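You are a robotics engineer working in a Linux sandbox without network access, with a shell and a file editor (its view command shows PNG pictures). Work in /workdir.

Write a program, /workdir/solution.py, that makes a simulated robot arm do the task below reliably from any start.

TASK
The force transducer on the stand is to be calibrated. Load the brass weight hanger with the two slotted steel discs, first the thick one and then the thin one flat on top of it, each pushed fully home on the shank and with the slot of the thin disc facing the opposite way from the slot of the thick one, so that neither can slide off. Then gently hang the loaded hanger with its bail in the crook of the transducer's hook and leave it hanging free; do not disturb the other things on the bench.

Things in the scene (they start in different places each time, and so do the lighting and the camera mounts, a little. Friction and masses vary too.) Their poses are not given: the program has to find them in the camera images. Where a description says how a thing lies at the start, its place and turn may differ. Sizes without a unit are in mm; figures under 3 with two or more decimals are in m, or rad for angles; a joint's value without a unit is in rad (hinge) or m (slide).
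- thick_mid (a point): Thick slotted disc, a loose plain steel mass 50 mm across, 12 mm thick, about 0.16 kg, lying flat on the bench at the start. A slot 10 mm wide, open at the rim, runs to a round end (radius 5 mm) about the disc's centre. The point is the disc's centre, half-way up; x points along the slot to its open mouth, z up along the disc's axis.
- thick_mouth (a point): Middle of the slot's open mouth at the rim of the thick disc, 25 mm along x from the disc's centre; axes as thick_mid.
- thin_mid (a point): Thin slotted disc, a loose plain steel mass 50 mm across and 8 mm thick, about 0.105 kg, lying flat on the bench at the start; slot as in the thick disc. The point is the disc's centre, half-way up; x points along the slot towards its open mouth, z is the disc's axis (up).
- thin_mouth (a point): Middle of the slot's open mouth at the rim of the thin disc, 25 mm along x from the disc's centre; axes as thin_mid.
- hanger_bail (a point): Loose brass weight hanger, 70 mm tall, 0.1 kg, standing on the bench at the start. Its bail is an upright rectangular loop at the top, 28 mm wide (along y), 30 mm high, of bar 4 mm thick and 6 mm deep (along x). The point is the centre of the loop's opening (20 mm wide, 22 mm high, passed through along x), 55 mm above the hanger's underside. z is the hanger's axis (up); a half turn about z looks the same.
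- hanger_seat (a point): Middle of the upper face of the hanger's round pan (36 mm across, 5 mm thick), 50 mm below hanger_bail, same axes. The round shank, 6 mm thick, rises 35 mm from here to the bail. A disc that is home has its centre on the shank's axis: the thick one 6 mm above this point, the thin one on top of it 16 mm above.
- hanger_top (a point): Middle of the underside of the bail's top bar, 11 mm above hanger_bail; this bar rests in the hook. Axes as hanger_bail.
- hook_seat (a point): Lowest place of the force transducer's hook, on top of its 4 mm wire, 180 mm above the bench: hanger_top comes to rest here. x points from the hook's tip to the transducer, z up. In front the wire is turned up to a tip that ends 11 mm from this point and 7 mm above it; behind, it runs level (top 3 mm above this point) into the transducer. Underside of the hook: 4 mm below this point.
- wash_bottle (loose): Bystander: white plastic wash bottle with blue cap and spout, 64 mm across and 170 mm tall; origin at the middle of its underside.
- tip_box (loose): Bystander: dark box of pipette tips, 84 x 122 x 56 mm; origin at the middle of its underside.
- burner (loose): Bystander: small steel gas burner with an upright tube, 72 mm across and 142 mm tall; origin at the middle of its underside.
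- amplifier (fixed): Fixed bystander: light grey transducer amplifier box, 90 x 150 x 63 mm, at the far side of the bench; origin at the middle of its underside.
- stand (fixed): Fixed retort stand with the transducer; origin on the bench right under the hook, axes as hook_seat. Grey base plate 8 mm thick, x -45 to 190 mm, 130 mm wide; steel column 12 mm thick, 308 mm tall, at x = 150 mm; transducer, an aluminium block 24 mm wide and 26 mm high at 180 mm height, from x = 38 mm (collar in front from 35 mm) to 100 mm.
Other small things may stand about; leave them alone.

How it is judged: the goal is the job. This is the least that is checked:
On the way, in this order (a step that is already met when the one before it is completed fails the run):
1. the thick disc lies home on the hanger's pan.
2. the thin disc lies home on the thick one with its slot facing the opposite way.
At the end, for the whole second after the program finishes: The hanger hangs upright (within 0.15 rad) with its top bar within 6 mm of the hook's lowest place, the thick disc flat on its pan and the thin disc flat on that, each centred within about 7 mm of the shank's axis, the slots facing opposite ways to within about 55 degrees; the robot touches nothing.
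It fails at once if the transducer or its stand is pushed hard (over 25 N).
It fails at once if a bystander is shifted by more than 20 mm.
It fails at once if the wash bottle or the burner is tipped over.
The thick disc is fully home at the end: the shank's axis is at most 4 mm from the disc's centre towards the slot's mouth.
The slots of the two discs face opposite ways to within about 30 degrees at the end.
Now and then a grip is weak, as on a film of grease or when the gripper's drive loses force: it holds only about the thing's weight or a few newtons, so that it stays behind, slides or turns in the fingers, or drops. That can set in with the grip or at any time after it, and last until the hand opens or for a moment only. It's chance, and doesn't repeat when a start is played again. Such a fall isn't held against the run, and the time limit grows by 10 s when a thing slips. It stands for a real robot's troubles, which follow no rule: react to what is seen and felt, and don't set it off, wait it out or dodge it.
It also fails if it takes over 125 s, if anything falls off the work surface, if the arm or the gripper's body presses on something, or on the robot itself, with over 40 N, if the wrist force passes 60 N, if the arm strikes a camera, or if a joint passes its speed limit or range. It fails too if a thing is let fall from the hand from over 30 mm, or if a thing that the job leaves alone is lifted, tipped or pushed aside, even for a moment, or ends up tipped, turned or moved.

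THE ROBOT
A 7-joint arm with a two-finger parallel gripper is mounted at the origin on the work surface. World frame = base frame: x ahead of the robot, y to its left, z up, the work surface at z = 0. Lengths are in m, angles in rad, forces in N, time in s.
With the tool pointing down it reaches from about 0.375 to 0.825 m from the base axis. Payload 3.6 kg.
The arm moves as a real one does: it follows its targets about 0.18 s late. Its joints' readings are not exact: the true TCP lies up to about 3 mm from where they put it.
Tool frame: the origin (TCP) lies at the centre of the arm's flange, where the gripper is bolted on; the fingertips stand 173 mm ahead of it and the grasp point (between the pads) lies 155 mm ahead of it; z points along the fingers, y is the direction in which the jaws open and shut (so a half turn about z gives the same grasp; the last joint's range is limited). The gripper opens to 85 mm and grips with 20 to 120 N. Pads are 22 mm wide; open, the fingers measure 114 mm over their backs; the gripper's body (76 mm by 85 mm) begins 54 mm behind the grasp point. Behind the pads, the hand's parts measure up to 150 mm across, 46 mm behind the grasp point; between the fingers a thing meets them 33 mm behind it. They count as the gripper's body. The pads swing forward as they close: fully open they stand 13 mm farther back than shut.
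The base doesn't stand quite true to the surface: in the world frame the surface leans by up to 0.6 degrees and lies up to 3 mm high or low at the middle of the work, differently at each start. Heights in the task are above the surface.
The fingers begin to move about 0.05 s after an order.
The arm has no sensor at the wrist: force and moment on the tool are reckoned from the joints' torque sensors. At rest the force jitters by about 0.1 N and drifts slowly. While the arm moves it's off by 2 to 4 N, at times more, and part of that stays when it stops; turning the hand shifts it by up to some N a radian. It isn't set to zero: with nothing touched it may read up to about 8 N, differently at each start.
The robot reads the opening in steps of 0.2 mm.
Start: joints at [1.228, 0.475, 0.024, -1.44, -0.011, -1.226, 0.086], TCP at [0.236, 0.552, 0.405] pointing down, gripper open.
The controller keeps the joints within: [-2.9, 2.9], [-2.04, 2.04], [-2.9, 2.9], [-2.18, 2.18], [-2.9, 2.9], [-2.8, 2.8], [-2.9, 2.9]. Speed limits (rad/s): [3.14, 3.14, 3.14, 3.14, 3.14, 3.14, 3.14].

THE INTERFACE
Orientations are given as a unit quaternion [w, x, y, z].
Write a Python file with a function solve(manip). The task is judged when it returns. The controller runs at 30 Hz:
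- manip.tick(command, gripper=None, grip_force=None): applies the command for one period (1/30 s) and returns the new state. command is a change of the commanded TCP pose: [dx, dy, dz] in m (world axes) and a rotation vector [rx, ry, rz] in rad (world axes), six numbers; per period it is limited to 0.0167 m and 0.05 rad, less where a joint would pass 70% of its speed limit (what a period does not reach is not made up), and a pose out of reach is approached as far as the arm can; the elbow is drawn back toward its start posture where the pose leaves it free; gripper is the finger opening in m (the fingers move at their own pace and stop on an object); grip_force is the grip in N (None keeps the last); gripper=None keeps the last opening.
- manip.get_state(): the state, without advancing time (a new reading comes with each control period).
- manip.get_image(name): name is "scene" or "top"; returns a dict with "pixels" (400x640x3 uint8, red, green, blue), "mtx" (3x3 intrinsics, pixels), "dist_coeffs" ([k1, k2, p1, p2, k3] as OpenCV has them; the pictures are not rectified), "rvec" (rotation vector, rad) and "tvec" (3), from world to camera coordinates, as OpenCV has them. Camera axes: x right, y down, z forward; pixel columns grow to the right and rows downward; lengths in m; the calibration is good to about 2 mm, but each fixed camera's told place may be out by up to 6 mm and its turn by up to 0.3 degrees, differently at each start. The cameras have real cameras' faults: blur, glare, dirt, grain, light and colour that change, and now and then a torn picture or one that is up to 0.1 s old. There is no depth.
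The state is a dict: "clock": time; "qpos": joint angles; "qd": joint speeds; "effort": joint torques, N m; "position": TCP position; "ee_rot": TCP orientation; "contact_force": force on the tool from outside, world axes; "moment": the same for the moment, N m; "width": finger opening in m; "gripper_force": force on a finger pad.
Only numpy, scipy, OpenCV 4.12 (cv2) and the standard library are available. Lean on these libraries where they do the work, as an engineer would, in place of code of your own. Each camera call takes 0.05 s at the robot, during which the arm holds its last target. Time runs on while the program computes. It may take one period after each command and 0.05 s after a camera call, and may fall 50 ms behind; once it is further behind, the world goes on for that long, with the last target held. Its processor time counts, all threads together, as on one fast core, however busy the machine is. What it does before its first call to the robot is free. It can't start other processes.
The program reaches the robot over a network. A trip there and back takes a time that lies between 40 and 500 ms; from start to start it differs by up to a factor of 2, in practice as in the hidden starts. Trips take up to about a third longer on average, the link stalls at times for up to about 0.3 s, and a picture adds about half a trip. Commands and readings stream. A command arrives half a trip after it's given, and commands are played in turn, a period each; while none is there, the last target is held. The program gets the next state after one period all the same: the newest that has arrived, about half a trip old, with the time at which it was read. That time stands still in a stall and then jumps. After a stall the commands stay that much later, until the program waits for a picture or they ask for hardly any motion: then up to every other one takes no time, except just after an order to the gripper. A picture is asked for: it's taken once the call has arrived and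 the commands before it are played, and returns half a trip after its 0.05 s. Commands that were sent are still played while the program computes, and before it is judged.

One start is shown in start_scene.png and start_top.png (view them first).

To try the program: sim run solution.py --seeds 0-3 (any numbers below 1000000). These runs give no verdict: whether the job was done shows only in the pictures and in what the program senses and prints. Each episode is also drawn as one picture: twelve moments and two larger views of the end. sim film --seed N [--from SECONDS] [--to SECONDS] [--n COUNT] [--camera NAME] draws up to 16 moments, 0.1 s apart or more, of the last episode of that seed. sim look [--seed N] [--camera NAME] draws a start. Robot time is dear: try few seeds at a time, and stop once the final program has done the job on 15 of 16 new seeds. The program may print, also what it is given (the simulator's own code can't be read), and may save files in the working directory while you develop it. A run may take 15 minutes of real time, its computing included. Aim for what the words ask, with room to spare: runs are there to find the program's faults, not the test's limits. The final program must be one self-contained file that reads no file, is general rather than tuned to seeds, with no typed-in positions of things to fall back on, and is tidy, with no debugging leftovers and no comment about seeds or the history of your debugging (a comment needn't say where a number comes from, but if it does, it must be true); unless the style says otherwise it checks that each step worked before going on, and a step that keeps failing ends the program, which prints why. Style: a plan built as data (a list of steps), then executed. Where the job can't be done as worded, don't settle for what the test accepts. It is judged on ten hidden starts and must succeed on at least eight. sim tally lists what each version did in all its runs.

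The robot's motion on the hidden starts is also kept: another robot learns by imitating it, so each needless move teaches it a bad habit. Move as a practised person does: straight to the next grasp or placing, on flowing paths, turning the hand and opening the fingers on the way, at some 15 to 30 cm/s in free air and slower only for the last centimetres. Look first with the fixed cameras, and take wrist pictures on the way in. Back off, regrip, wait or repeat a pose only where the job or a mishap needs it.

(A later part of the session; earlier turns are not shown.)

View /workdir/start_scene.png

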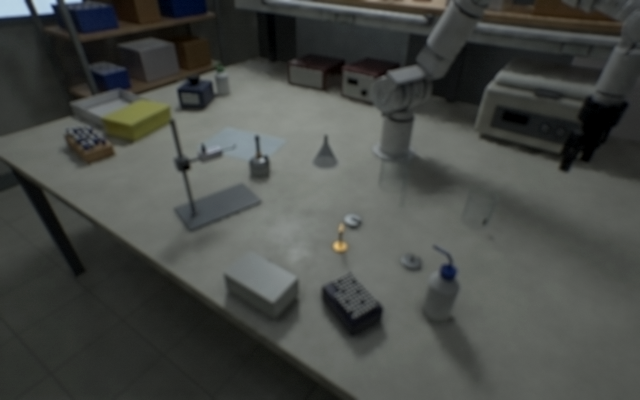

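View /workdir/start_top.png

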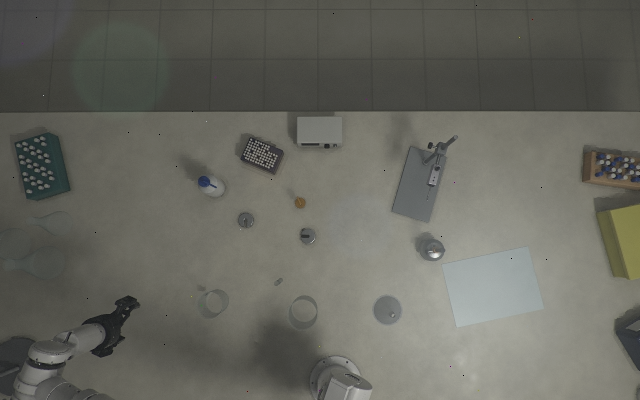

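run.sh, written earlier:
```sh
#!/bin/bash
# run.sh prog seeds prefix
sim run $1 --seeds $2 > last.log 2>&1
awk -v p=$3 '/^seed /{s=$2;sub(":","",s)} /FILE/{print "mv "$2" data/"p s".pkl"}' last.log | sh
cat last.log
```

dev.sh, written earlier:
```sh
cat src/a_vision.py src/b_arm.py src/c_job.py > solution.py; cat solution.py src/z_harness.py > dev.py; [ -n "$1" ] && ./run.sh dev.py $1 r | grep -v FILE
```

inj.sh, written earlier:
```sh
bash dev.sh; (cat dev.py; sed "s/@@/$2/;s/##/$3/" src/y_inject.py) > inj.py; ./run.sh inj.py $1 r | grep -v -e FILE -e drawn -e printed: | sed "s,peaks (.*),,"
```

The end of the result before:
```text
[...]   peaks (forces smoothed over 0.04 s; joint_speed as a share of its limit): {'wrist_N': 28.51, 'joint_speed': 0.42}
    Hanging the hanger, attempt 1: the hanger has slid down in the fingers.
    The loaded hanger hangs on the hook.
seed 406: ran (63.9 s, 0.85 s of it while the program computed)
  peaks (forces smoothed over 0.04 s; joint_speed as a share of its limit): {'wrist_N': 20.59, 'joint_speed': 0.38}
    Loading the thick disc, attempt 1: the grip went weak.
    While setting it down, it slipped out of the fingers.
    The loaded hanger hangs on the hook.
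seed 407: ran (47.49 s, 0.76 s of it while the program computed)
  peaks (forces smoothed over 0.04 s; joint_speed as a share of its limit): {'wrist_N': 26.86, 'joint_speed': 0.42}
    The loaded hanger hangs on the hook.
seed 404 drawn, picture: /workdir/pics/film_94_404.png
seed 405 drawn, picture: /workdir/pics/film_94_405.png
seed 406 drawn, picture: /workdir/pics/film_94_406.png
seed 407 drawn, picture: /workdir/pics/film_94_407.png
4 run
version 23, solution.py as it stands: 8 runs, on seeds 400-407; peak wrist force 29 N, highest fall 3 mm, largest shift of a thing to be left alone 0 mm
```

```bash
cd /workdir && sed -i "s/if a.state\['clock'\]<115:/if a.state['clock']<110 and hasattr(s.job,'thin'):/" src/z_harness.py; bash dev.sh; sed -i 's/^ATTEMPTS = 4/ATTEMPTS = 1/' dev.py; ./run.sh dev.py 400,402 r | grep -v -e FILE -e drawn; python3 show.py 400; python3 - <<'E'
import pickle,cv2,numpy as np
R=[]
for s in (400,402):
    log,pics=pickle.load(open(f'data/r{s}.pkl','rb'));R.append(np.hstack([pics[0][2]['pixels'][100:330,150:480],pics[3][2]['pixels'][130:360,150:520]])[...,::-1])
cv2.imwrite('pics/b.png',cv2.resize(np.vstack(R),None,fx=2.7,fy=2.7,interpolation=2))
E
```

View /workdir/pics/a.png

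View /workdir/pics/b.png

```text
seed 400: ran (48.53 s, 0.94 s of it while the program computed)
  peaks (forces smoothed over 0.04 s; joint_speed as a share of its limit): {'wrist_N': 24.67, 'joint_speed': 0.42}
  printed:
    Loading the thin disc, attempt 1: nothing bears the disc where its seat should be.
    Stopped: loading the thin disc failed 1 times.
    END 43.9083
    t 3.1 | take  | shank 0.95 1.0 | t 0.5 | t 1.6 | take  | shank 0.69 1.5 | bail 0.82 | bail 0.19 | FINAL [ 19.3 -37.4] -90
seed 402: ran (3.85 s, 0.05 s of it while the program computed)
  peaks (forces smoothed over 0.04 s; joint_speed as a share of its limit): {'wrist_N': 0.06, 'joint_speed': 0.0}
  printed:
    Stopped: the hanger is not to be seen.
    END 2.3083
2 run
```

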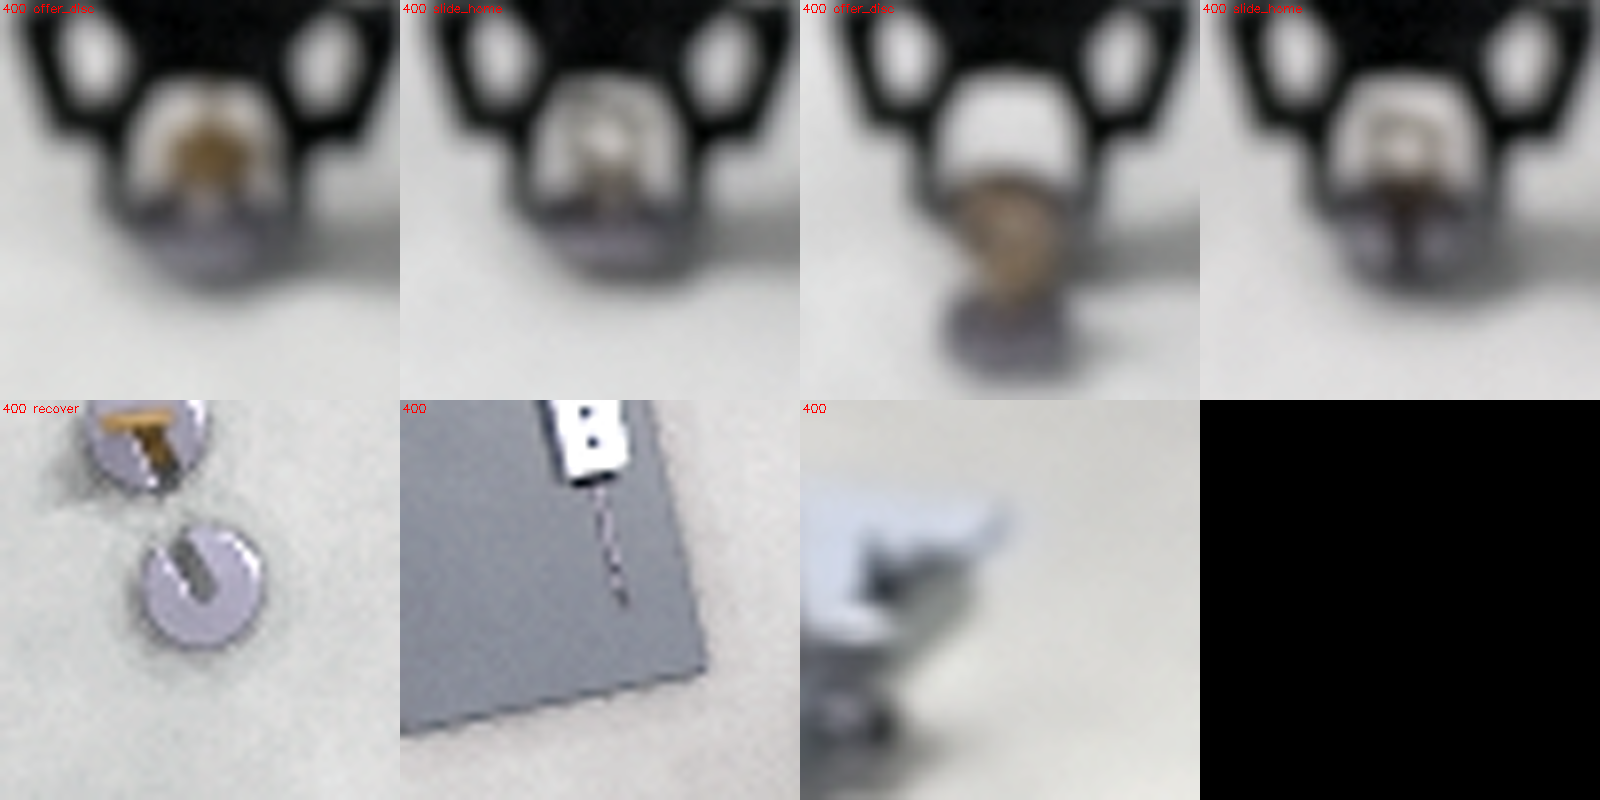

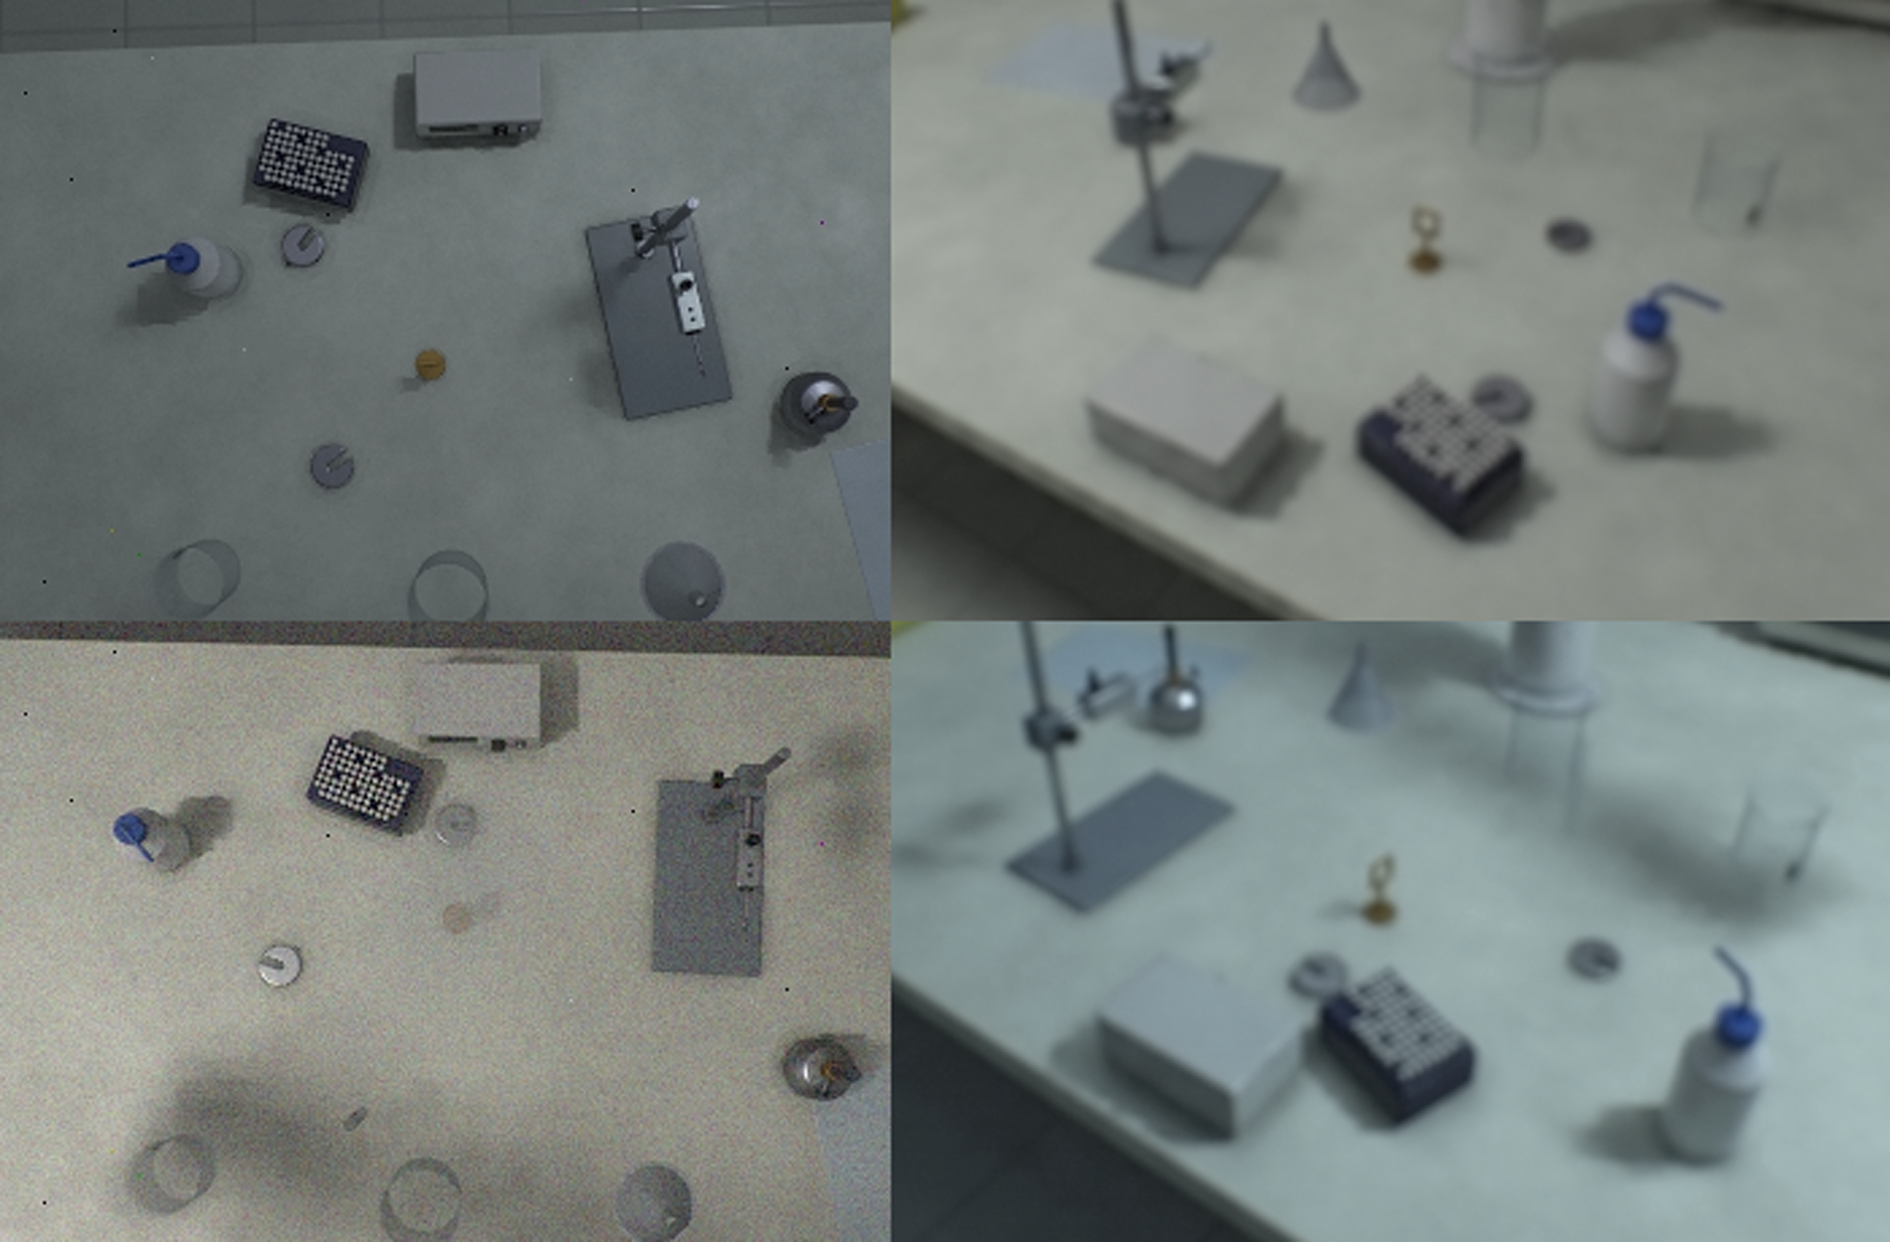

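```bash
cd /workdir && cat > t16.py <<'E'
import pickle,numpy as np
src=open('solution.py').read().replace('shifted(area, offset), 1)[2]','shifted(area, offset), 1)').replace('+ 1e-9) > 0.15','+ 1e-9) > 0.9').replace('score.max() < 0.07','(PS.append((score.max(),score[length(grid-grid[peak(score)])>.05].max())) or 0)')
PS=[];exec(src)
np.set_printoptions(precision=2,suppress=True,linewidth=200)
exec('class Fake'+open('t7.py').read().split('class Fake')[1].split('U=[]')[0])
for s in (213,400,402):
    log,pics=pickle.load(open(f'data/r{s}.pkl','rb'))
    pickle.dump(dict(state=pics[0][3],top=[p[2] for p in pics[:3]],scene=[p[2] for p in pics[3:5]]),open(f'data/s{s}.pkl','wb'))
g0=gauge_disc
def gauge_disc(sc,xy,slot,off,blur,hid):
    p=g0(sc,xy,slot,off,blur,hid);rgb,uv=sc.window(cylinder(xy,DISC_R,0,THICK),9);c=np.average(sc.silhouette(uv,hid),weights=sc.silhouette(uv,[cylinder(xy,DISC_R,0,THICK)])+1e-9)
    if p is None:G.append((xy,c,np.nan,np.nan));return
    v=lambda q:sc.project(q)[1];h=(v(p)-v(at(xy,0)))/(v(at(xy,.01))-v(at(xy,0)))*10
    G.append((xy,c,p[2]*1e3,h));return p[2] if c<.15 else None
for s in [*range(28),*range(100,106),207,213,218,233,236,400,402]:
    G=[];j=Job(Fake(pickle.load(open(f'data/s{s}.pkl','rb'))));j.look();G.sort(key=lambda g:length(g[0]-j.where(j.thick)[:2]));top=j.survey.photos['top']
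    c=[contact_shadow(top,g[0]) for g in G]
    print(s,'sh %.3f %.3f odds %5.1f | cov %.2f %.2f | gauge %5.1f %5.1f d %5.1f | tri %5.1f %5.1f d %5.1f'%(*c,40*np.log(c[0]/c[1]),G[0][1],G[1][1],G[0][2],G[1][2],G[0][2]-G[1][2],G[0][3],G[1][3],G[0][3]-G[1][3]),'pan %.3f %.3f'%PS[-1],G[0][0])
E
python3 t16.py
```

```text
0 sh 0.129 0.074 odds  22.1 | cov 0.00 0.95 | gauge  15.7   nan d   nan | tri  19.5   nan d   nan pan 0.146 0.051 [0.46 0.3 ]
1 sh 0.159 0.103 odds  17.4 | cov 0.00 0.00 | gauge  15.3  14.1 d   1.2 | tri  10.6   8.1 d   2.5 pan 0.299 0.054 [0.59 0.22]
2 sh 0.182 0.148 odds   8.4 | cov 0.00 1.00 | gauge  12.3   nan d   nan | tri  11.6   nan d   nan pan 0.350 0.050 [0.48 0.21]
3 sh 0.164 0.103 odds  18.6 | cov 0.00 0.00 | gauge  11.8   9.1 d   2.7 | tri  14.0   9.3 d   4.7 pan 0.373 0.058 [0.53 0.28]
4 sh 0.174 0.121 odds  14.6 | cov 0.00 0.00 | gauge  13.6   0.4 d  13.2 | tri  13.5   7.8 d   5.7 pan 0.360 0.082 [0.52 0.22]
5 sh 0.146 0.103 odds  14.1 | cov 0.01 0.00 | gauge  12.8   9.8 d   3.0 | tri  12.4   9.4 d   3.0 pan 0.290 0.038 [0.66 0.17]
6 sh 0.185 0.116 odds  18.5 | cov 0.00 0.00 | gauge   6.0   1.6 d   4.4 | tri  11.0   5.5 d   5.5 pan 0.439 0.039 [0.4  0.31]
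7 sh 0.183 0.139 odds  11.0 | cov 0.00 0.00 | gauge  13.0   8.4 d   4.6 | tri  11.5   6.2 d   5.3 pan 0.342 0.054 [0.46 0.34]
8 sh 0.164 0.105 odds  17.8 | cov 0.83 0.00 | gauge   2.1   6.8 d  -4.7 | tri  10.5   6.9 d   3.6 pan 0.329 0.041 [0.5  0.36]
9 sh 0.143 0.110 odds  10.5 | cov 0.45 0.00 | gauge  17.8   9.7 d   8.1 | tri  15.2   6.9 d   8.2 pan 0.315 0.040 [0.51 0.38]
10 sh 0.194 0.123 odds  18.1 | cov 0.00 0.20 | gauge  12.7  10.7 d   2.0 | tri  15.8   7.1 d   8.7 pan 0.402 0.073 [0.42 0.29]
11 sh 0.087 0.090 odds  -1.5 | cov 0.00 0.00 | gauge   6.2   3.8 d   2.4 | tri   9.0   6.9 d   2.2 pan 0.206 0.057 [0.36 0.32]
12 sh 0.181 0.133 odds  12.4 | cov 0.00 0.00 | gauge  11.3   9.5 d   1.8 | tri  10.7   3.5 d   7.1 pan 0.371 0.063 [0.58 0.28]
13 sh 0.160 0.125 odds   9.9 | cov 0.00 0.00 | gauge  13.5  10.2 d   3.3 | tri  16.2   8.0 d   8.2 pan 0.311 0.033 [0.56 0.39]
14 sh 0.190 0.132 odds  14.4 | cov 0.00 0.00 | gauge  10.7   7.9 d   2.8 | tri  10.2   6.9 d   3.4 pan 0.344 0.052 [0.51 0.31]
15 sh 0.147 0.124 odds   6.8 | cov 0.00 0.00 | gauge  13.0   7.4 d   5.6 | tri  12.0   7.5 d   4.5 pan 0.261 0.054 [0.41 0.19]
16 sh 0.151 0.098 odds  17.2 | cov 0.41 0.00 | gauge  11.4   8.0 d   3.4 | tri  12.7   8.0 d   4.7 pan 0.403 0.046 [0.62 0.15]
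17 sh 0.144 0.099 odds  15.2 | cov 0.00 0.00 | gauge  13.5   7.4 d   6.1 | tri  14.7   7.9 d   6.8 pan 0.379 0.051 [0.41 0.24]
18 sh 0.146 0.108 odds  12.2 | cov 0.05 0.00 | gauge  17.9   0.4 d  17.5 | tri  13.7   3.3 d  10.4 pan 0.369 0.067 [0.69 0.14]
19 sh 0.156 0.137 odds   5.2 | cov 0.00 0.00 | gauge  11.7   6.6 d   5.1 | tri  12.3   4.8 d   7.4 pan 0.338 0.056 [0.58 0.34]
20 sh 0.145 0.129 odds   4.6 | cov 0.00 0.00 | gauge   3.4   0.4 d   2.9 | tri  12.9   4.5 d   8.4 pan 0.262 0.059 [0.65 0.11]
21 sh 0.139 0.109 odds   9.8 | cov 0.00 0.00 | gauge  14.5   9.2 d   5.3 | tri  13.9  10.6 d   3.4 pan 0.345 0.045 [0.49 0.19]
22 sh 0.178 0.109 odds  19.4 | cov 0.00 0.00 | gauge   9.9  10.6 d  -0.7 | tri  10.5   7.5 d   2.9 pan 0.221 0.058 [0.57 0.17]
23 sh 0.183 0.127 odds  14.6 | cov 0.00 0.00 | gauge  10.6   8.8 d   1.8 | tri  10.3   5.8 d   4.5 pan 0.351 0.059 [0.38 0.24]
24 sh 0.173 0.136 odds   9.7 | cov 0.00 0.00 | gauge  13.0   9.7 d   3.3 | tri  12.2   8.0 d   4.2 pan 0.277 0.047 [0.51 0.17]
25 sh 0.185 0.114 odds  19.3 | cov 0.00 0.00 | gauge  10.9   6.1 d   4.7 | tri   9.6   1.9 d   7.7 pan 0.380 0.042 [0.37 0.19]
26 sh 0.162 0.134 odds   7.4 | cov 0.00 0.00 | gauge  21.6   1.1 d  20.5 | tri  12.2   2.1 d  10.1 pan 0.328 0.051 [0.5  0.13]
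27 sh 0.173 0.142 odds   7.9 | cov 0.00 0.00 | gauge  12.2   6.9 d   5.3 | tri  11.8   7.3 d   4.5 pan 0.361 0.049 [0.49 0.27]
100 sh 0.193 0.127 odds  16.6 | cov 0.91 0.00 | gauge   nan  14.4 d   nan | tri   nan   7.4 d   nan pan 0.366 0.067 [0.4  0.34]
101 sh 0.157 0.106 odds  15.5 | cov 0.29 0.00 | gauge  15.2   9.9 d   5.3 | tri  14.6   7.5 d   7.1 pan 0.346 0.059 [0.59 0.36]
102 sh 0.170 0.112 odds  16.7 | cov 0.00 0.00 | gauge  12.2   5.6 d   6.5 | tri  13.3   8.9 d   4.3 pan 0.390 0.044 [0.45 0.19]
103 sh 0.159 0.109 odds  15.2 | cov 0.00 0.00 | gauge  18.1  12.5 d   5.6 | tri  16.1  10.7 d   5.4 pan 0.382 0.119 [0.59 0.21]
104 sh 0.176 0.130 odds  12.0 | cov 0.00 0.00 | gauge  16.6  11.7 d   4.8 | tri  10.5   2.6 d   7.9 pan 0.446 0.060 [0.43 0.19]
105 sh 0.156 0.111 odds  13.8 | cov 0.00 0.00 | gauge  10.1   5.1 d   5.0 | tri  13.1  10.7 d   2.4 pan 0.332 0.030 [0.43 0.32]
207 sh 0.184 0.106 odds  22.1 | cov 0.00 0.00 | gauge  11.7   8.5 d   3.2 | tri  10.8   5.3 d   5.5 pan 0.211 0.049 [0.48 0.19]
213 sh 0.150 0.096 odds  17.7 | cov 0.00 0.00 | gauge  12.9   9.7 d   3.3 | tri   9.9   5.1 d   4.8 pan 0.370 0.056 [0.48 0.24]
218 sh 0.178 0.092 odds  26.3 | cov 0.00 0.08 | gauge   9.5  11.0 d  -1.5 | tri   6.7  -0.4 d   7.1 pan 0.336 0.041 [0.59 0.19]
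233 sh 0.141 0.127 odds   4.2 | cov 0.00 0.00 | gauge  16.1  15.6 d   0.6 | tri  12.4   8.2 d   4.1 pan 0.398 0.062 [0.63 0.22]
236 sh 0.192 0.121 odds  18.4 | cov 0.00 0.00 | gauge  15.4   6.5 d   8.9 | tri  12.7   7.1 d   5.6 pan 0.166 0.035 [0.54 0.24]
400 sh 0.107 0.074 odds  14.7 | cov 0.00 0.37 | gauge   8.4  13.7 d  -5.4 | tri   6.5  14.3 d  -7.7 pan 0.341 0.057 [0.38 0.24]
402 sh 0.118 0.063 odds  25.1 | cov 0.00 0.31 | gauge  11.4  15.3 d  -3.9 | tri   5.3  12.7 d  -7.4 pan 0.050 0.038 [0.49 0.29]
```

```bash
cd /workdir && cat > t17.py <<'E'
from solution import *
import pickle
np.set_printoptions(precision=3,suppress=True,linewidth=200)
d3=pickle.load(open('data/s3.pkl','rb'))['top'][0];R=[];SS=[*range(28),*range(100,106),400,402,*range(1200,1248)]
for s in SS:
    top=Photo(pickle.load(open(f'data/s{s}.pkl','rb'))['top'][:3]) if s<1000 else Photo([dict(d3,pixels=cv2.imread(f'looks/{s-1000}.png')[...,::-1])])
    plan,grid=top.plan_view(SEARCH_AREA,PLATE_H);b=brassiness(plan);r=[];ref=None
    for sg,k,mode in((1.2,6,0),(1.5,6,1),(2,5,1),(1.5,6,2),(2,5,2),(2.5,5,2)):
        B=blurred(b,sg)
        if mode==0:sc=cv2.erode(B-cv2.blur(B,(51,51)),round_kernel(k))
        else:
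            E=cv2.erode(B,round_kernel(k));ring=round_kernel(16).copy();ring[2:-2,2:-2]-=round_kernel(14)
            sc=E-np.maximum(0,cv2.filter2D(B,-1,ring/ring.sum())) if mode==1 else E-np.maximum(-.02,cv2.dilate(E,ring))
        if ref is None:ref=grid[peak(sc)]
        far=length(grid-ref)>.03;r.append((sc[~far].max(),sc[far].max()))
    R.append(r)
    if s==402:print(ref,np.array(r).T)
R=np.array(R);print(np.sort(R[...,0],0)[:3],np.sort(R[...,1],0)[-3:],np.percentile(R[...,1],[50,90],axis=0),sep='\n')
E
python3 t17.py
```

```text
[0.548 0.074] [[0.05  0.042 0.049 0.062 0.069 0.069]
 [0.038 0.013 0.042 0.022 0.05  0.052]]
[[0.05  0.042 0.049 0.062 0.069 0.069]
 [0.097 0.111 0.121 0.109 0.119 0.117]
 [0.146 0.167 0.178 0.16  0.17  0.166]]
[[0.082 0.091 0.117 0.082 0.106 0.103]
 [0.088 0.097 0.123 0.087 0.123 0.125]
 [0.119 0.106 0.128 0.089 0.133 0.128]]
[[0.053 0.025 0.048 0.033 0.061 0.065]
 [0.067 0.064 0.089 0.056 0.089 0.091]]
```

```bash
cd /workdir && python3 - <<'E'
from ed import *
span('src/a_vision.py','def find_pan(','    rgb, uv = top.window(at(grid[peak(score)], PAN_H), 9)','''def brass_hint(scene, grid):
    """For each place on the bench, how much brass the scene camera sees thereabouts (0 to 1)."""
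    colour = blurred(balanced(scene.rgb), 1.5)
    brass = cv2.dilate((colour[..., 0] - colour[..., 2]) / (colour.mean(2) + 0.3), round_kernel(7))
    return np.clip(5 * cv2.remap(brass, scene.project(at(grid, PAN_H)).astype(np.float32), None, cv2.INTER_LINEAR), 0, 1)


def find_pan(top, plan, grid, hint=1.0):
    """Centre of the hanger's bare brass pan, or None. The hint decides when glare washes out its colour."""
    brass = cv2.erode(blurred(brassiness(plan), 1.5), round_kernel(6))
    around = cv2.dilate(brass, round_kernel(16) - np.pad(round_kernel(14), 2))
    score = (brass - np.maximum(around, -0.02)) * (0.4 + 0.6 * hint)
    if score.max() < 0.025:
        return None
''')
sub('src/a_vision.py',('''    return np.clip(5 * cv2.remap(brass, scene.project(at(grid, PAN_H)).astype(np.float32), None, cv2.INTER_LINEAR), 0, 1)
''','''    uv = scene.project(at(grid, PAN_H)).astype(np.float32)
    return np.clip(5 * cv2.remap(brass, uv, None, cv2.INTER_LINEAR), 0, 1)
'''),('def contact_shadow(top, xy):','def contact_shadow(top, xy, neighbours=()):'),
('''    r = length(top.on_plane(uv, 0.005) - xy)
''','''    r = length(top.on_plane(uv, 0.005) - xy)
    r[top.silhouette(uv, neighbours, 1) > 0] = np.inf
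'''),('''def gauge_disc(scene, xy, slot, offset, blur, hidden):
    """A disc's thickness as the scene camera shows it, or None if something is in the way."""''','''def gauge_disc(scene, xy, slot, offset, blur, hidden):
    """A disc's thickness, mostly from the height at which the two cameras' views of its upper face meet.

    If it is hidden from the scene camera, the answer is half-way between thick and thin.
    """'''),('''+ 1e-9) > 0.15:
        return None''','''+ 1e-9) > 0.6:
        return (THICK + THIN) / 2'''),
('''    return fit_layers(draw, linear_light(rgb), [*xy, 0.01], 0.001, shifted(area, offset), 1)[2]
''','''    face = fit_layers(draw, linear_light(rgb), [*xy, 0.01], 0.001, shifted(area, offset), 1)
    seen, low, high = scene.project(np.array([face, at(xy, 0), at(xy, THICK)]))[:, 1]
    return 0.8 * THICK * (seen - low) / (high - low) + 0.2 * face[2]
'''))
span('src/c_job.py','        hidden = [cylinder(np.array(p), p[2] + 0.006','        thick, thin = found if','''        posts = np.array(self.bystanders + [(*pan, PAN_R, HANGER_H)])
        hidden, neighbours = ([cylinder(p, p[2] + margin, 0, p[3]) for p in posts] for margin in (0.006, 0.012))
        gauged = [gauge_disc(scene, *disc, offset, self.blur, hidden) for disc in found]
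        shaded = [contact_shadow(top, xy, neighbours + [cylinder(other, DISC_R + 0.012, 0, 0)])
                  for (xy, _), (other, _) in zip(found, found[::-1])]
        odds = 1000 * (gauged[0] - gauged[1]) + np.clip(12 * np.log(shaded[0] / shaded[1]), -3.5, 3.5)
''')
sub('src/c_job.py',('pan = find_pan(top, plan, grid)\n','pan = find_pan(top, plan, grid, brass_hint(scene, grid))\n'),
('pan = find_pan(top, *top.plan_view(square(spot, 0.08), PLATE_H))','pan = find_pan(top, *top.plan_view(square(spot, 0.08), PLATE_H))'))
E
bash dev.sh; cat > t16.py <<'E'
import pickle,numpy as np,old,time
src=open('solution.py').read().replace('score.max() < 0.025','(PS.append((score.max(),score[length(grid-grid[peak(score)])>.05].max(),hint[peak(score)])) or 0)').replace('        thick, thin = found if','        PS.append((np.array(gauged)[::int(np.sign(odds))]*1e3,np.array(shaded)[::int(np.sign(odds))],abs(odds).round(1)))\n        thick, thin = found if')
PS=[];exec(src)
np.set_printoptions(precision=2,suppress=True,linewidth=200)
exec('class Fake'+open('t7.py').read().split('class Fake')[1].split('U=[]')[0])
for s in [*range(28),*range(100,106),207,213,218,233,236,400,402]:
    L=lambda:Fake(pickle.load(open(f'data/s{s}.pkl','rb')));j=Job(L());t=time.time();j.look();t=time.time()-t;o=old.Job(L())
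    try:o.look();same=length(o.where(o.thick)-j.where(j.thick))<.02
    except Exception:same=None
    print(s,same,*PS[-1],'pan',np.array(PS[-2]),'%.2f'%t,j.where(j.thick))
E
python3 t16.py; grep -n "brass_near" -A1 src/c_job.py
```

```text
0 True [18.73 10.  ] [0.13 0.07] 12.2 pan [0.16 0.01 1.  ] 0.65 [0.46 0.3  0.  ]
1 True [11.5   9.27] [0.16 0.1 ] 5.7 pan [0.32 0.02 1.  ] 0.66 [ 0.59  0.21 -0.  ]
2 True [11.76 10.  ] [0.18 0.14] 4.7 pan [0.39 0.02 1.  ] 0.62 [ 0.47  0.21 -0.  ]
3 True [13.51  9.23] [0.16 0.11] 7.8 pan [0.4  0.01 1.  ] 0.65 [ 0.53  0.28 -0.  ]
4 True [13.48  6.28] [0.17 0.12] 10.7 pan [0.38 0.02 1.  ] 0.62 [0.51 0.22 0.  ]
5 True [12.48  9.47] [0.15 0.1 ] 6.5 pan [0.32 0.02 1.  ] 0.64 [ 0.65  0.17 -0.  ]
6 True [9.99 4.74] [0.18 0.12] 8.7 pan [0.47 0.01 1.  ] 0.56 [ 0.4   0.31 -0.  ]
7 True [11.82  6.66] [0.18 0.14] 8.5 pan [0.4  0.02 1.  ] 0.63 [0.46 0.34 0.  ]
8 True [10.    6.91] [0.16 0.11] 6.6 pan [0.36 0.01 1.  ] 0.60 [ 0.5   0.36 -0.  ]
9 True [15.68  7.48] [0.14 0.11] 11.6 pan [0.35 0.01 1.  ] 0.63 [ 0.5   0.37 -0.  ]
10 True [15.16  7.82] [0.19 0.12] 10.8 pan [0.43 0.02 1.  ] 0.64 [ 0.42  0.29 -0.  ]
11 True [8.47 6.25] [0.09 0.09] 1.8 pan [0.22 0.   1.  ] 0.63 [ 0.36  0.32 -0.  ]
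12 True [10.8   4.72] [0.18 0.13] 9.6 pan [0.31 0.04 0.64] 0.63 [ 0.58  0.28 -0.  ]
13 True [15.62  8.4 ] [0.15 0.13] 9.4 pan [0.34 0.01 1.  ] 0.59 [0.56 0.38 0.  ]
14 True [10.32  7.06] [0.19 0.13] 6.8 pan [0.38 0.01 1.  ] 0.60 [ 0.51  0.31 -0.  ]
15 True [12.18  7.44] [0.15 0.12] 6.8 pan [0.32 0.02 1.  ] 0.59 [ 0.41  0.18 -0.  ]
16 True [12.46  8.03] [0.15 0.1 ] 7.9 pan [0.44 0.02 1.  ] 0.64 [ 0.62  0.16 -0.  ]
17 True [14.49  7.82] [0.14 0.1 ] 10.2 pan [0.4 0.  1. ] 0.62 [ 0.42  0.23 -0.  ]
18 True [14.56  2.71] [0.15 0.11] 15.3 pan [0.39 0.01 1.  ] 0.65 [ 0.68  0.14 -0.  ]
19 True [12.14  5.17] [0.16 0.14] 8.5 pan [0.37 0.01 1.  ] 0.65 [0.57 0.33 0.  ]
20 True [10.99  3.68] [0.15 0.13] 8.7 pan [0.31 0.   1.  ] 0.62 [ 0.65  0.11 -0.  ]
21 True [14.03 10.28] [0.14 0.11] 6.7 pan [0.37 0.02 1.  ] 0.57 [0.49 0.18 0.  ]
22 True [10.35  8.15] [0.18 0.11] 5.7 pan [0.24 0.   1.  ] 0.62 [ 0.57  0.17 -0.  ]
23 True [10.38  6.4 ] [0.18 0.13] 7.5 pan [0.38 0.01 1.  ] 0.62 [0.38 0.24 0.  ]
24 True [12.36  8.35] [0.17 0.14] 6.9 pan [0.31 0.01 1.  ] 0.70 [ 0.51  0.17 -0.  ]
25 True [9.82 2.72] [0.18 0.11] 10.6 pan [0.33 0.02 0.65] 0.67 [0.37 0.2  0.  ]
26 True [14.06  1.84] [0.16 0.13] 14.1 pan [0.36 0.01 1.  ] 0.67 [ 0.5   0.13 -0.  ]
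27 True [11.86  7.21] [0.17 0.14] 7.0 pan [0.39 0.02 1.  ] 0.62 [ 0.48  0.28 -0.  ]
100 True [10.    8.75] [0.19 0.13] 4.7 pan [0.41 0.02 1.  ] 0.59 [0.4  0.34 0.  ]
101 True [14.72  7.98] [0.16 0.11] 10.2 pan [0.36 0.01 1.  ] 0.63 [ 0.59  0.36 -0.  ]
102 True [13.02  8.27] [0.17 0.11] 8.3 pan [0.42 0.01 1.  ] 0.63 [0.44 0.19 0.  ]
103 True [16.46 11.  ] [0.16 0.11] 9.0 pan [0.4  0.03 1.  ] 0.63 [ 0.59  0.2  -0.  ]
104 True [11.67  4.41] [0.18 0.13] 10.8 pan [0.48 0.02 1.  ] 0.62 [ 0.43  0.19 -0.  ]
105 True [12.45  9.56] [0.16 0.11] 6.4 pan [0.36 0.01 1.  ] 0.63 [0.42 0.31 0.  ]
207 True [10.95  5.9 ] [0.18 0.11] 8.5 pan [0.26 0.   1.  ] 0.62 [0.48 0.18 0.  ]
213 True [10.5   5.99] [0.15 0.1 ] 8.0 pan [0.39 0.02 1.  ] 0.56 [ 0.49  0.23 -0.  ]
218 True [7.28 1.89] [0.18 0.09] 8.9 pan [0.36 0.   1.  ] 0.62 [0.59 0.19 0.  ]
233 True [13.11  9.7 ] [0.14 0.11] 6.4 pan [0.43 0.03 1.  ] 0.64 [0.63 0.22 0.  ]
236 True [13.27  7.01] [0.19 0.12] 9.8 pan [0.2  0.01 1.  ] 0.65 [ 0.54  0.25 -0.  ]
400 False [14.16  6.91] [0.2  0.11] 10.8 pan [0.37 0.01 1.  ] 0.64 [0.64 0.27 0.  ]
402 None [13.2   6.53] [0.11 0.12] 6.3 pan [0.06 0.01 1.  ] 0.63 [0.67 0.07 0.  ]
414:            spot = self.brass_near(plan, grid, trail)
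415-            if self.jolted:
--
420:                self.refind_hanger(top, self.brass_near(plan, grid, hanger[None]))
421-            self.refind_disc(top, plan, grid, trail)
--
443:    def brass_near(self, plan, grid, trail):
444-        coarse = grid[::2, ::2]
```

```bash
cd /workdir && bash dev.sh 400,402,405; sim tally | tail -2; python3 show.py 400 402 405
```

View /workdir/pics/a.png

```text
seed 400: ran (52.53 s, 0.86 s of it while the program computed)
  : {'wrist_N': 24.64, 'joint_speed': 0.45}
    The loaded hanger hangs on the hook.
    END 48.0417
    t 4.3 | take  | shank 0.93 -1.0 | t -1.1 | t 0.2 | take  | shank 0.54 1.0 | t -0.2 | load 0 0.97 | hook 0.7 w27.1 | load -1 0.99 | bail 0.84 | FINAL [-0.7 -0.6] 3
seed 402: ran (53.98 s, 0.92 s of it while the program computed)
  : {'wrist_N': 19.5, 'joint_speed': 0.34}
    Hanging the hanger, attempt 1: the grip went weak.
    Stopped: the hanger no longer stands upright with its load.
    END 48.9583
    t 2.8 | take  | shank 0.90 4.0 | t -1.8 | t -1.0 | take  | shank 0.78 -0.5 | t 0.0 | bail 0.13 | bail 0.06 | bail 0.07 | FINAL [ 45.8 -29.4] -84
seed 405: ran (86.38 s, 1.09 s of it while the program computed)
  : {'wrist_N': 30.69, 'joint_speed': 0.42}
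    Loading the thick disc, attempt 1: the grip went weak.
    Hanging the hanger, attempt 1: the hanger has slid down in the fingers.
    The loaded hanger hangs on the hook.
    END 81.1083
    t 0.8 | take  | t -0.1 | take  | shank 1.22 1.5 | t -2.1 | t -0.4 | take  | shank 0.52 0.5 | t -0.2 | load 22 0.87 | bail 0.19 | bail 0.66 | load 20 0.87 | hook 2.1 w27.1 | load 0 0.89 | bail 0.75 | FINAL [ 4.9 -4.6] 1
3 run
version 25, dev.py: 3 runs, on seeds 400,402,405; peak wrist force 31 N, highest fall 3 mm, largest shift of a thing to be left alone 0 mm
The program as it stands hasn't run.
```

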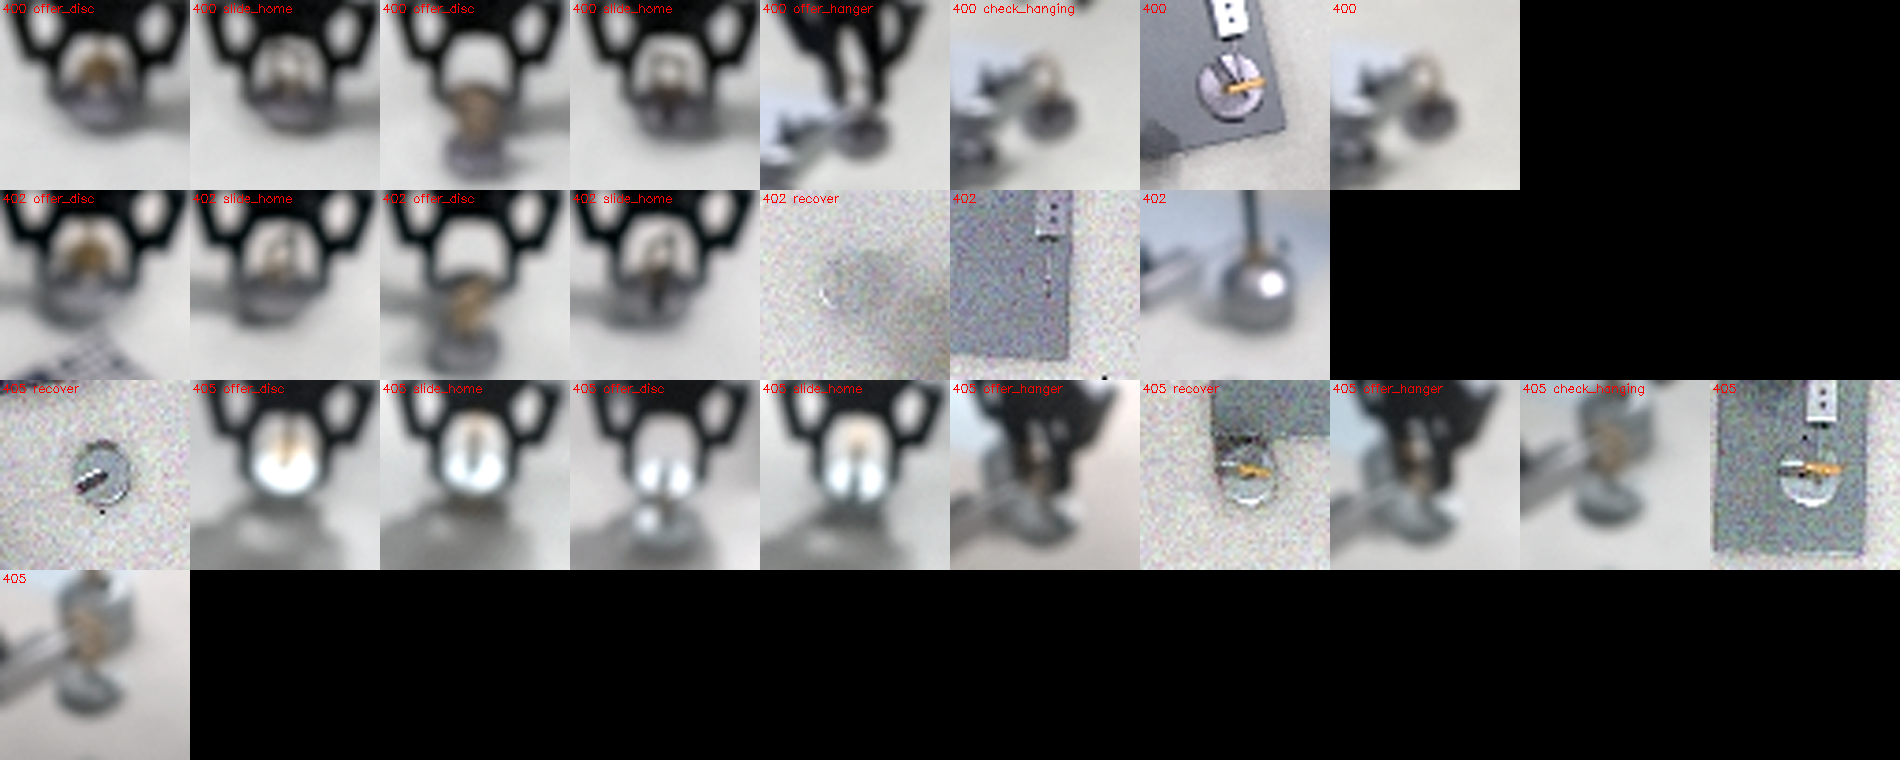

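```bash
cd /workdir && cat > t18.py <<'E'
import pickle,numpy as np
src=open('solution.py').read().replace('    return drops[np.argmin(costs)]','    C.append((drops,np.array(costs),rgb,area))\n    return drops[np.argmin(costs)]')
C=[];exec(src);U=[]
np.set_printoptions(precision=2,suppress=True,linewidth=200)
for s in [12,14,15,16,19,100,101,102,103,104,105,207,213,218,233,236,400,405]:
    log,pics=pickle.load(open(f'data/r{s}.pkl','rb'));e=Photo([p[2] for p in pics[3:5]]);top=Photo([p[2] for p in pics[:3]])
    for n,c,im,st,info in pics:
        if n!='offer_hanger':continue
        sc=Photo([im]);S=Survey(dict(top=top,scene=e));S.x=info['x'];base=st['position']-[0,0,BAIL_GRIP+finger_length(BAIL_W)];off=S.pixel('scene',base)-sc.project(base)
        r=spot_load(sc,e,st,off,info['blur'],base,info['syaw'],stand_solids(info['stand']-[0,0,.18],info['syaw']));d,k,rgb,area=C[-1];print(s,'%.0f'%(r[0]*1e3),(k/k.min())[::3])
        if s in(405,12,101):
            _,uv=sc.window(cylinder(base,.05,base[2]-.04,base[2]+.08),6);m=sc.silhouette(uv-off,hanger_solids(base,info['syaw'])+[cylinder(base,.025,base[2]+.005,base[2]+.025)])
            for ph in(sc,e):
                I=cv2.resize(ph.rgb[uv[...,1],uv[...,0],::-1]*1.4,(300,380),interpolation=2).clip(0,255).astype(np.uint8);cv2.drawContours(I,cv2.findContours(np.uint8(cv2.resize(m,(300,380))>.5),1,1)[0],-1,(0,255,0));U.append(I)
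    if s in(400,405):
        p=[p for p in pics if p[1]=='top'][-1];ft=Photo([p[2]]);S.x=p[4]['x'];u=S.pixel('top',p[4]['stand']);i,j=u.astype(int)
        for ph in(ft,top):
            I=cv2.resize(ph.rgb[j-25:j+13,i-15:i+15,::-1]*1.3,None,fx=10,fy=10,interpolation=2).clip(0,255).astype(np.uint8);cv2.circle(I,((u-[i-15,j-25]+.5)*10).astype(int),3,(0,0,255),-1);U.append(I)
cv2.imwrite('pics/a.png',np.vstack([np.hstack(U[:6]),np.hstack(U[6:12])]))
E
python3 t18.py
```

View /workdir/pics/a.png

```text
12 5 [1.48 1.23 1.09 1.02 1.06 1.26 1.61 2.11 2.67 3.23 3.71]
14 1 [3.3  1.52 1.   1.65 3.04 4.45 5.29 5.79 6.49 7.82 9.81]
15 3 [ 7.11  4.03  1.67  1.04  2.39  4.75  6.81  8.01  8.61  9.19 10.41]
16 -1 [2.58 1.08 1.43 3.18 5.45 7.11 7.62 7.35 7.01 7.19 8.14]
19 3 [7.31 3.5  1.34 1.16 2.65 4.61 6.03 6.65 6.9  7.5  8.92]
100 0 [2.25 1.23 1.02 1.59 2.67 3.69 4.5  5.16 5.82 6.39 7.01]
101 -1 [2.13 1.07 1.22 2.22 3.4  3.96 3.65 2.84 2.19 2.25 3.01]
102 -3 [1.07 1.05 1.69 3.16 5.19 6.78 6.98 5.76 3.91 2.6  2.7 ]
103 2 [ 3.12  1.67  1.01  1.3   2.44  4.13  5.91  7.66  9.51 11.5  13.41]
104 1 [3.39 1.57 1.   1.88 3.61 5.14 5.66 5.27 4.59 4.37 5.01]
105 -3 [1.08 1.01 1.18 1.55 2.01 2.44 2.84 3.24 3.68 4.16 4.63]
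207 0 [1.61 1.11 1.03 1.31 1.82 2.42 3.02 3.58 4.09 4.53 4.89]
213 -1 [1.48 1.03 1.14 1.86 3.12 4.58 5.97 7.14 8.02 8.62 8.9 ]
218 -1 [1.7  1.04 1.22 2.07 3.14 3.84 3.96 3.74 3.61 3.94 4.8 ]
233 0 [1.8  1.15 1.01 1.31 1.82 2.21 2.27 2.15 2.19 2.63 3.5 ]
236 -3 [1.02 1.02 1.17 1.41 1.65 1.79 1.81 1.74 1.68 1.7  1.82]
400 -1 [ 2.89  1.1   1.45  3.37  5.77  7.23  7.63  7.65  8.23 10.06 12.48]
405 21 [2.62 1.94 1.85 2.14 2.48 2.53 2.16 1.58 1.11 1.03 1.43]
405 20 [2.06 1.7  1.84 2.23 2.52 2.42 1.95 1.37 1.03 1.15 1.72]
```

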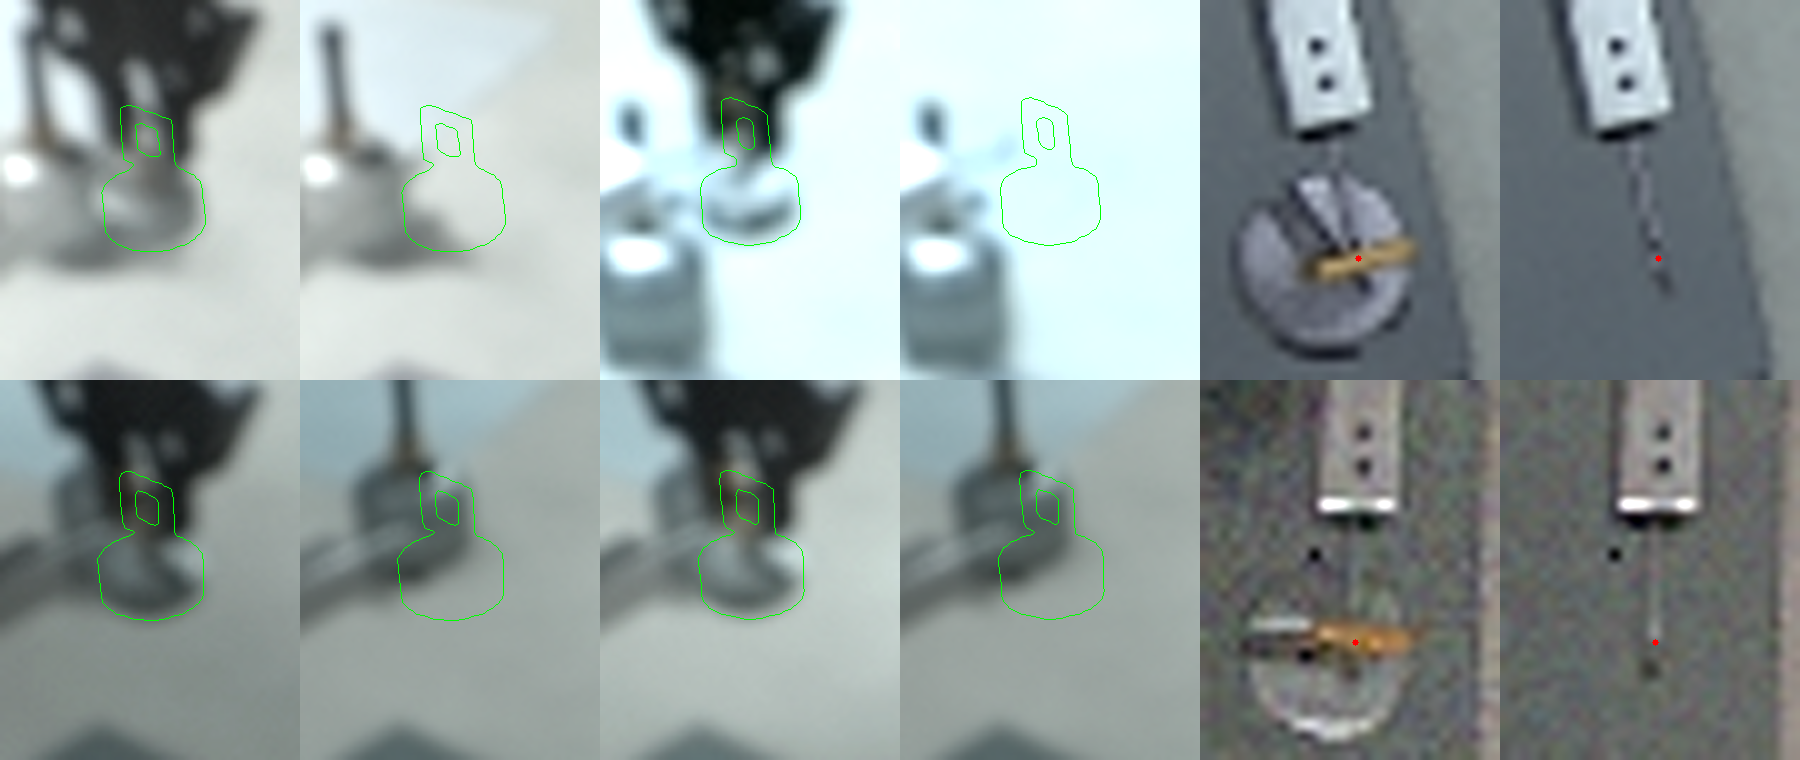

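```bash
cd /workdir && python3 - <<'E'
from ed import *
sub('src/a_vision.py',('''    drops = np.arange(-0.005, 0.026, 0.001)
''','''    # A longer search could take the stack's lower rim for its upper one.
    drops = np.arange(-0.005, 0.0125, 0.001)
'''))
sub('src/c_job.py',('''        """Set whatever is still in the hand on the bench, feeling for it, since it may have slid."""''','''        """Set what is still in the hand on the bench, feeling for it, since it may have slid; whether it landed."""'''),
('''        arm.touch_down(rest, 0.006, 4, 0.001)
''','''        return arm.touch_down(rest - 0.002, 0.006, 4, 0.001) is not None
'''),('''        if arm.held_width:
            try:
                self.put_down()
''','''        landed = False
        if arm.held_width:
            try:
                landed = self.put_down()
'''),('''        self.in_hand = None
        hanger = self.where(self.hanger)[:2]
''','''        self.in_hand = None
        if thing is self.hanger and landed:
            # It stands between the fingers, ready to be gripped afresh.
            self.hanger.mark = self.survey.mark(arm.pose[:2])
            return
        hanger = self.where(self.hanger)[:2]
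'''),('''        """Free the hand, move out of the top camera's way and find out where things are now."""''','''        """Free the hand and find out where things are now."""'''))
E
cat src/y_inject.py inj.sh; bash dev.sh; awk 'length>120' solution.py; sed -n '/def pick_hanger/,/def hang_pose/p' solution.py
```

```text

FAULTS=@@
_tick=Spy.tick;CNT={}
def tick(s,c,g=None,f=None):
    n=s.ctx();j=s.job;who='hanger' if j.thin.done else 'thin' if j.thick.done else 'thick'
    if CNT.get('k')!=(n,who):CNT['k']=(n,who);CNT['n']=0
    CNT['n']+=1;weak=False
    if FAULTS and FAULTS[0][:2]==(n,who) and CNT['n']>=FAULTS[0][2]:CNT['on']=[FAULTS.pop(0)[3],8]
    if CNT.get('on') and CNT['on'][1]>0:
        CNT['on'][1]-=1
        if CNT['on'][0]=='drop':g=max(g,(.028 if who=='hanger' else .05)+.001)
        else:weak=True
    st=_tick(s,c,g,f)
    return dict(st,gripper_force=10.) if weak else st
Spy.tick=tick
MISS=##
_dp=Job.disc_pose;_sh=Job.slide_home
def slide_home(self,disc,lift):
    k='thick' if disc is self.thick else 'thin'
    if k in MISS:
        MISS.remove(k);Job.disc_pose=lambda s,d,a,b:_dp(s,d,a,b)+[*(.007*unit(s.ways[d]+1.57)),0,0]
    try:_sh(self,disc,lift)
    finally:Job.disc_pose=_dp
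Job.slide_home=slide_home
bash dev.sh; (cat dev.py; sed "s/@@/$2/;s/##/$3/" src/y_inject.py) > inj.py; ./run.sh inj.py $1 r | grep -v -e FILE -e drawn -e printed: | sed "s,peaks (.*),,"
    def pick_hanger(self):
        arm, spot = self.arm, self.where(self.hanger)
        _, yaw, self.hang_yaw = min((abs(grip - arm.pose[3]) + abs(hang - grip), grip, hang)
                                    for grip in wrist_angles(spot, self.hanger.yaw)
                                    for hang in wrist_angles(self.where(self.stand), self.stand.yaw))
        tips = self.where(self.hanger, self.footing(spot, 0) + BAIL_GRIP)
        goal = np.append(tips + [0, 0, finger_length(BAIL_W)], yaw)
        self.need_room(goal, BAIL_OPENING)
        if length(goal[:2] - arm.pose[:2]) < 0.01:
            up = (goal - arm.pose) * [0, 0, 1, 0]
            path = blend(arm.pose, [stroke(up), stroke(goal - arm.pose - up)], 0.2)
            arm.follow(path[:len(stroke(up))])
            arm.follow(path[len(stroke(up)):], BAIL_OPENING)
        else:
            path = route(arm.pose, goal, (arm.opening, SNUG_OPENING), self.posts(), rise=0, drop=0.05)
            arm.follow(path, SNUG_OPENING)
        arm.settle(0.0012)
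        arm.grip(BAIL_W)
        self.in_hand, self.gripped_at = self.hanger, np.append(arm.state["position"], yaw)

    def hang_pose(self, short, height):
```

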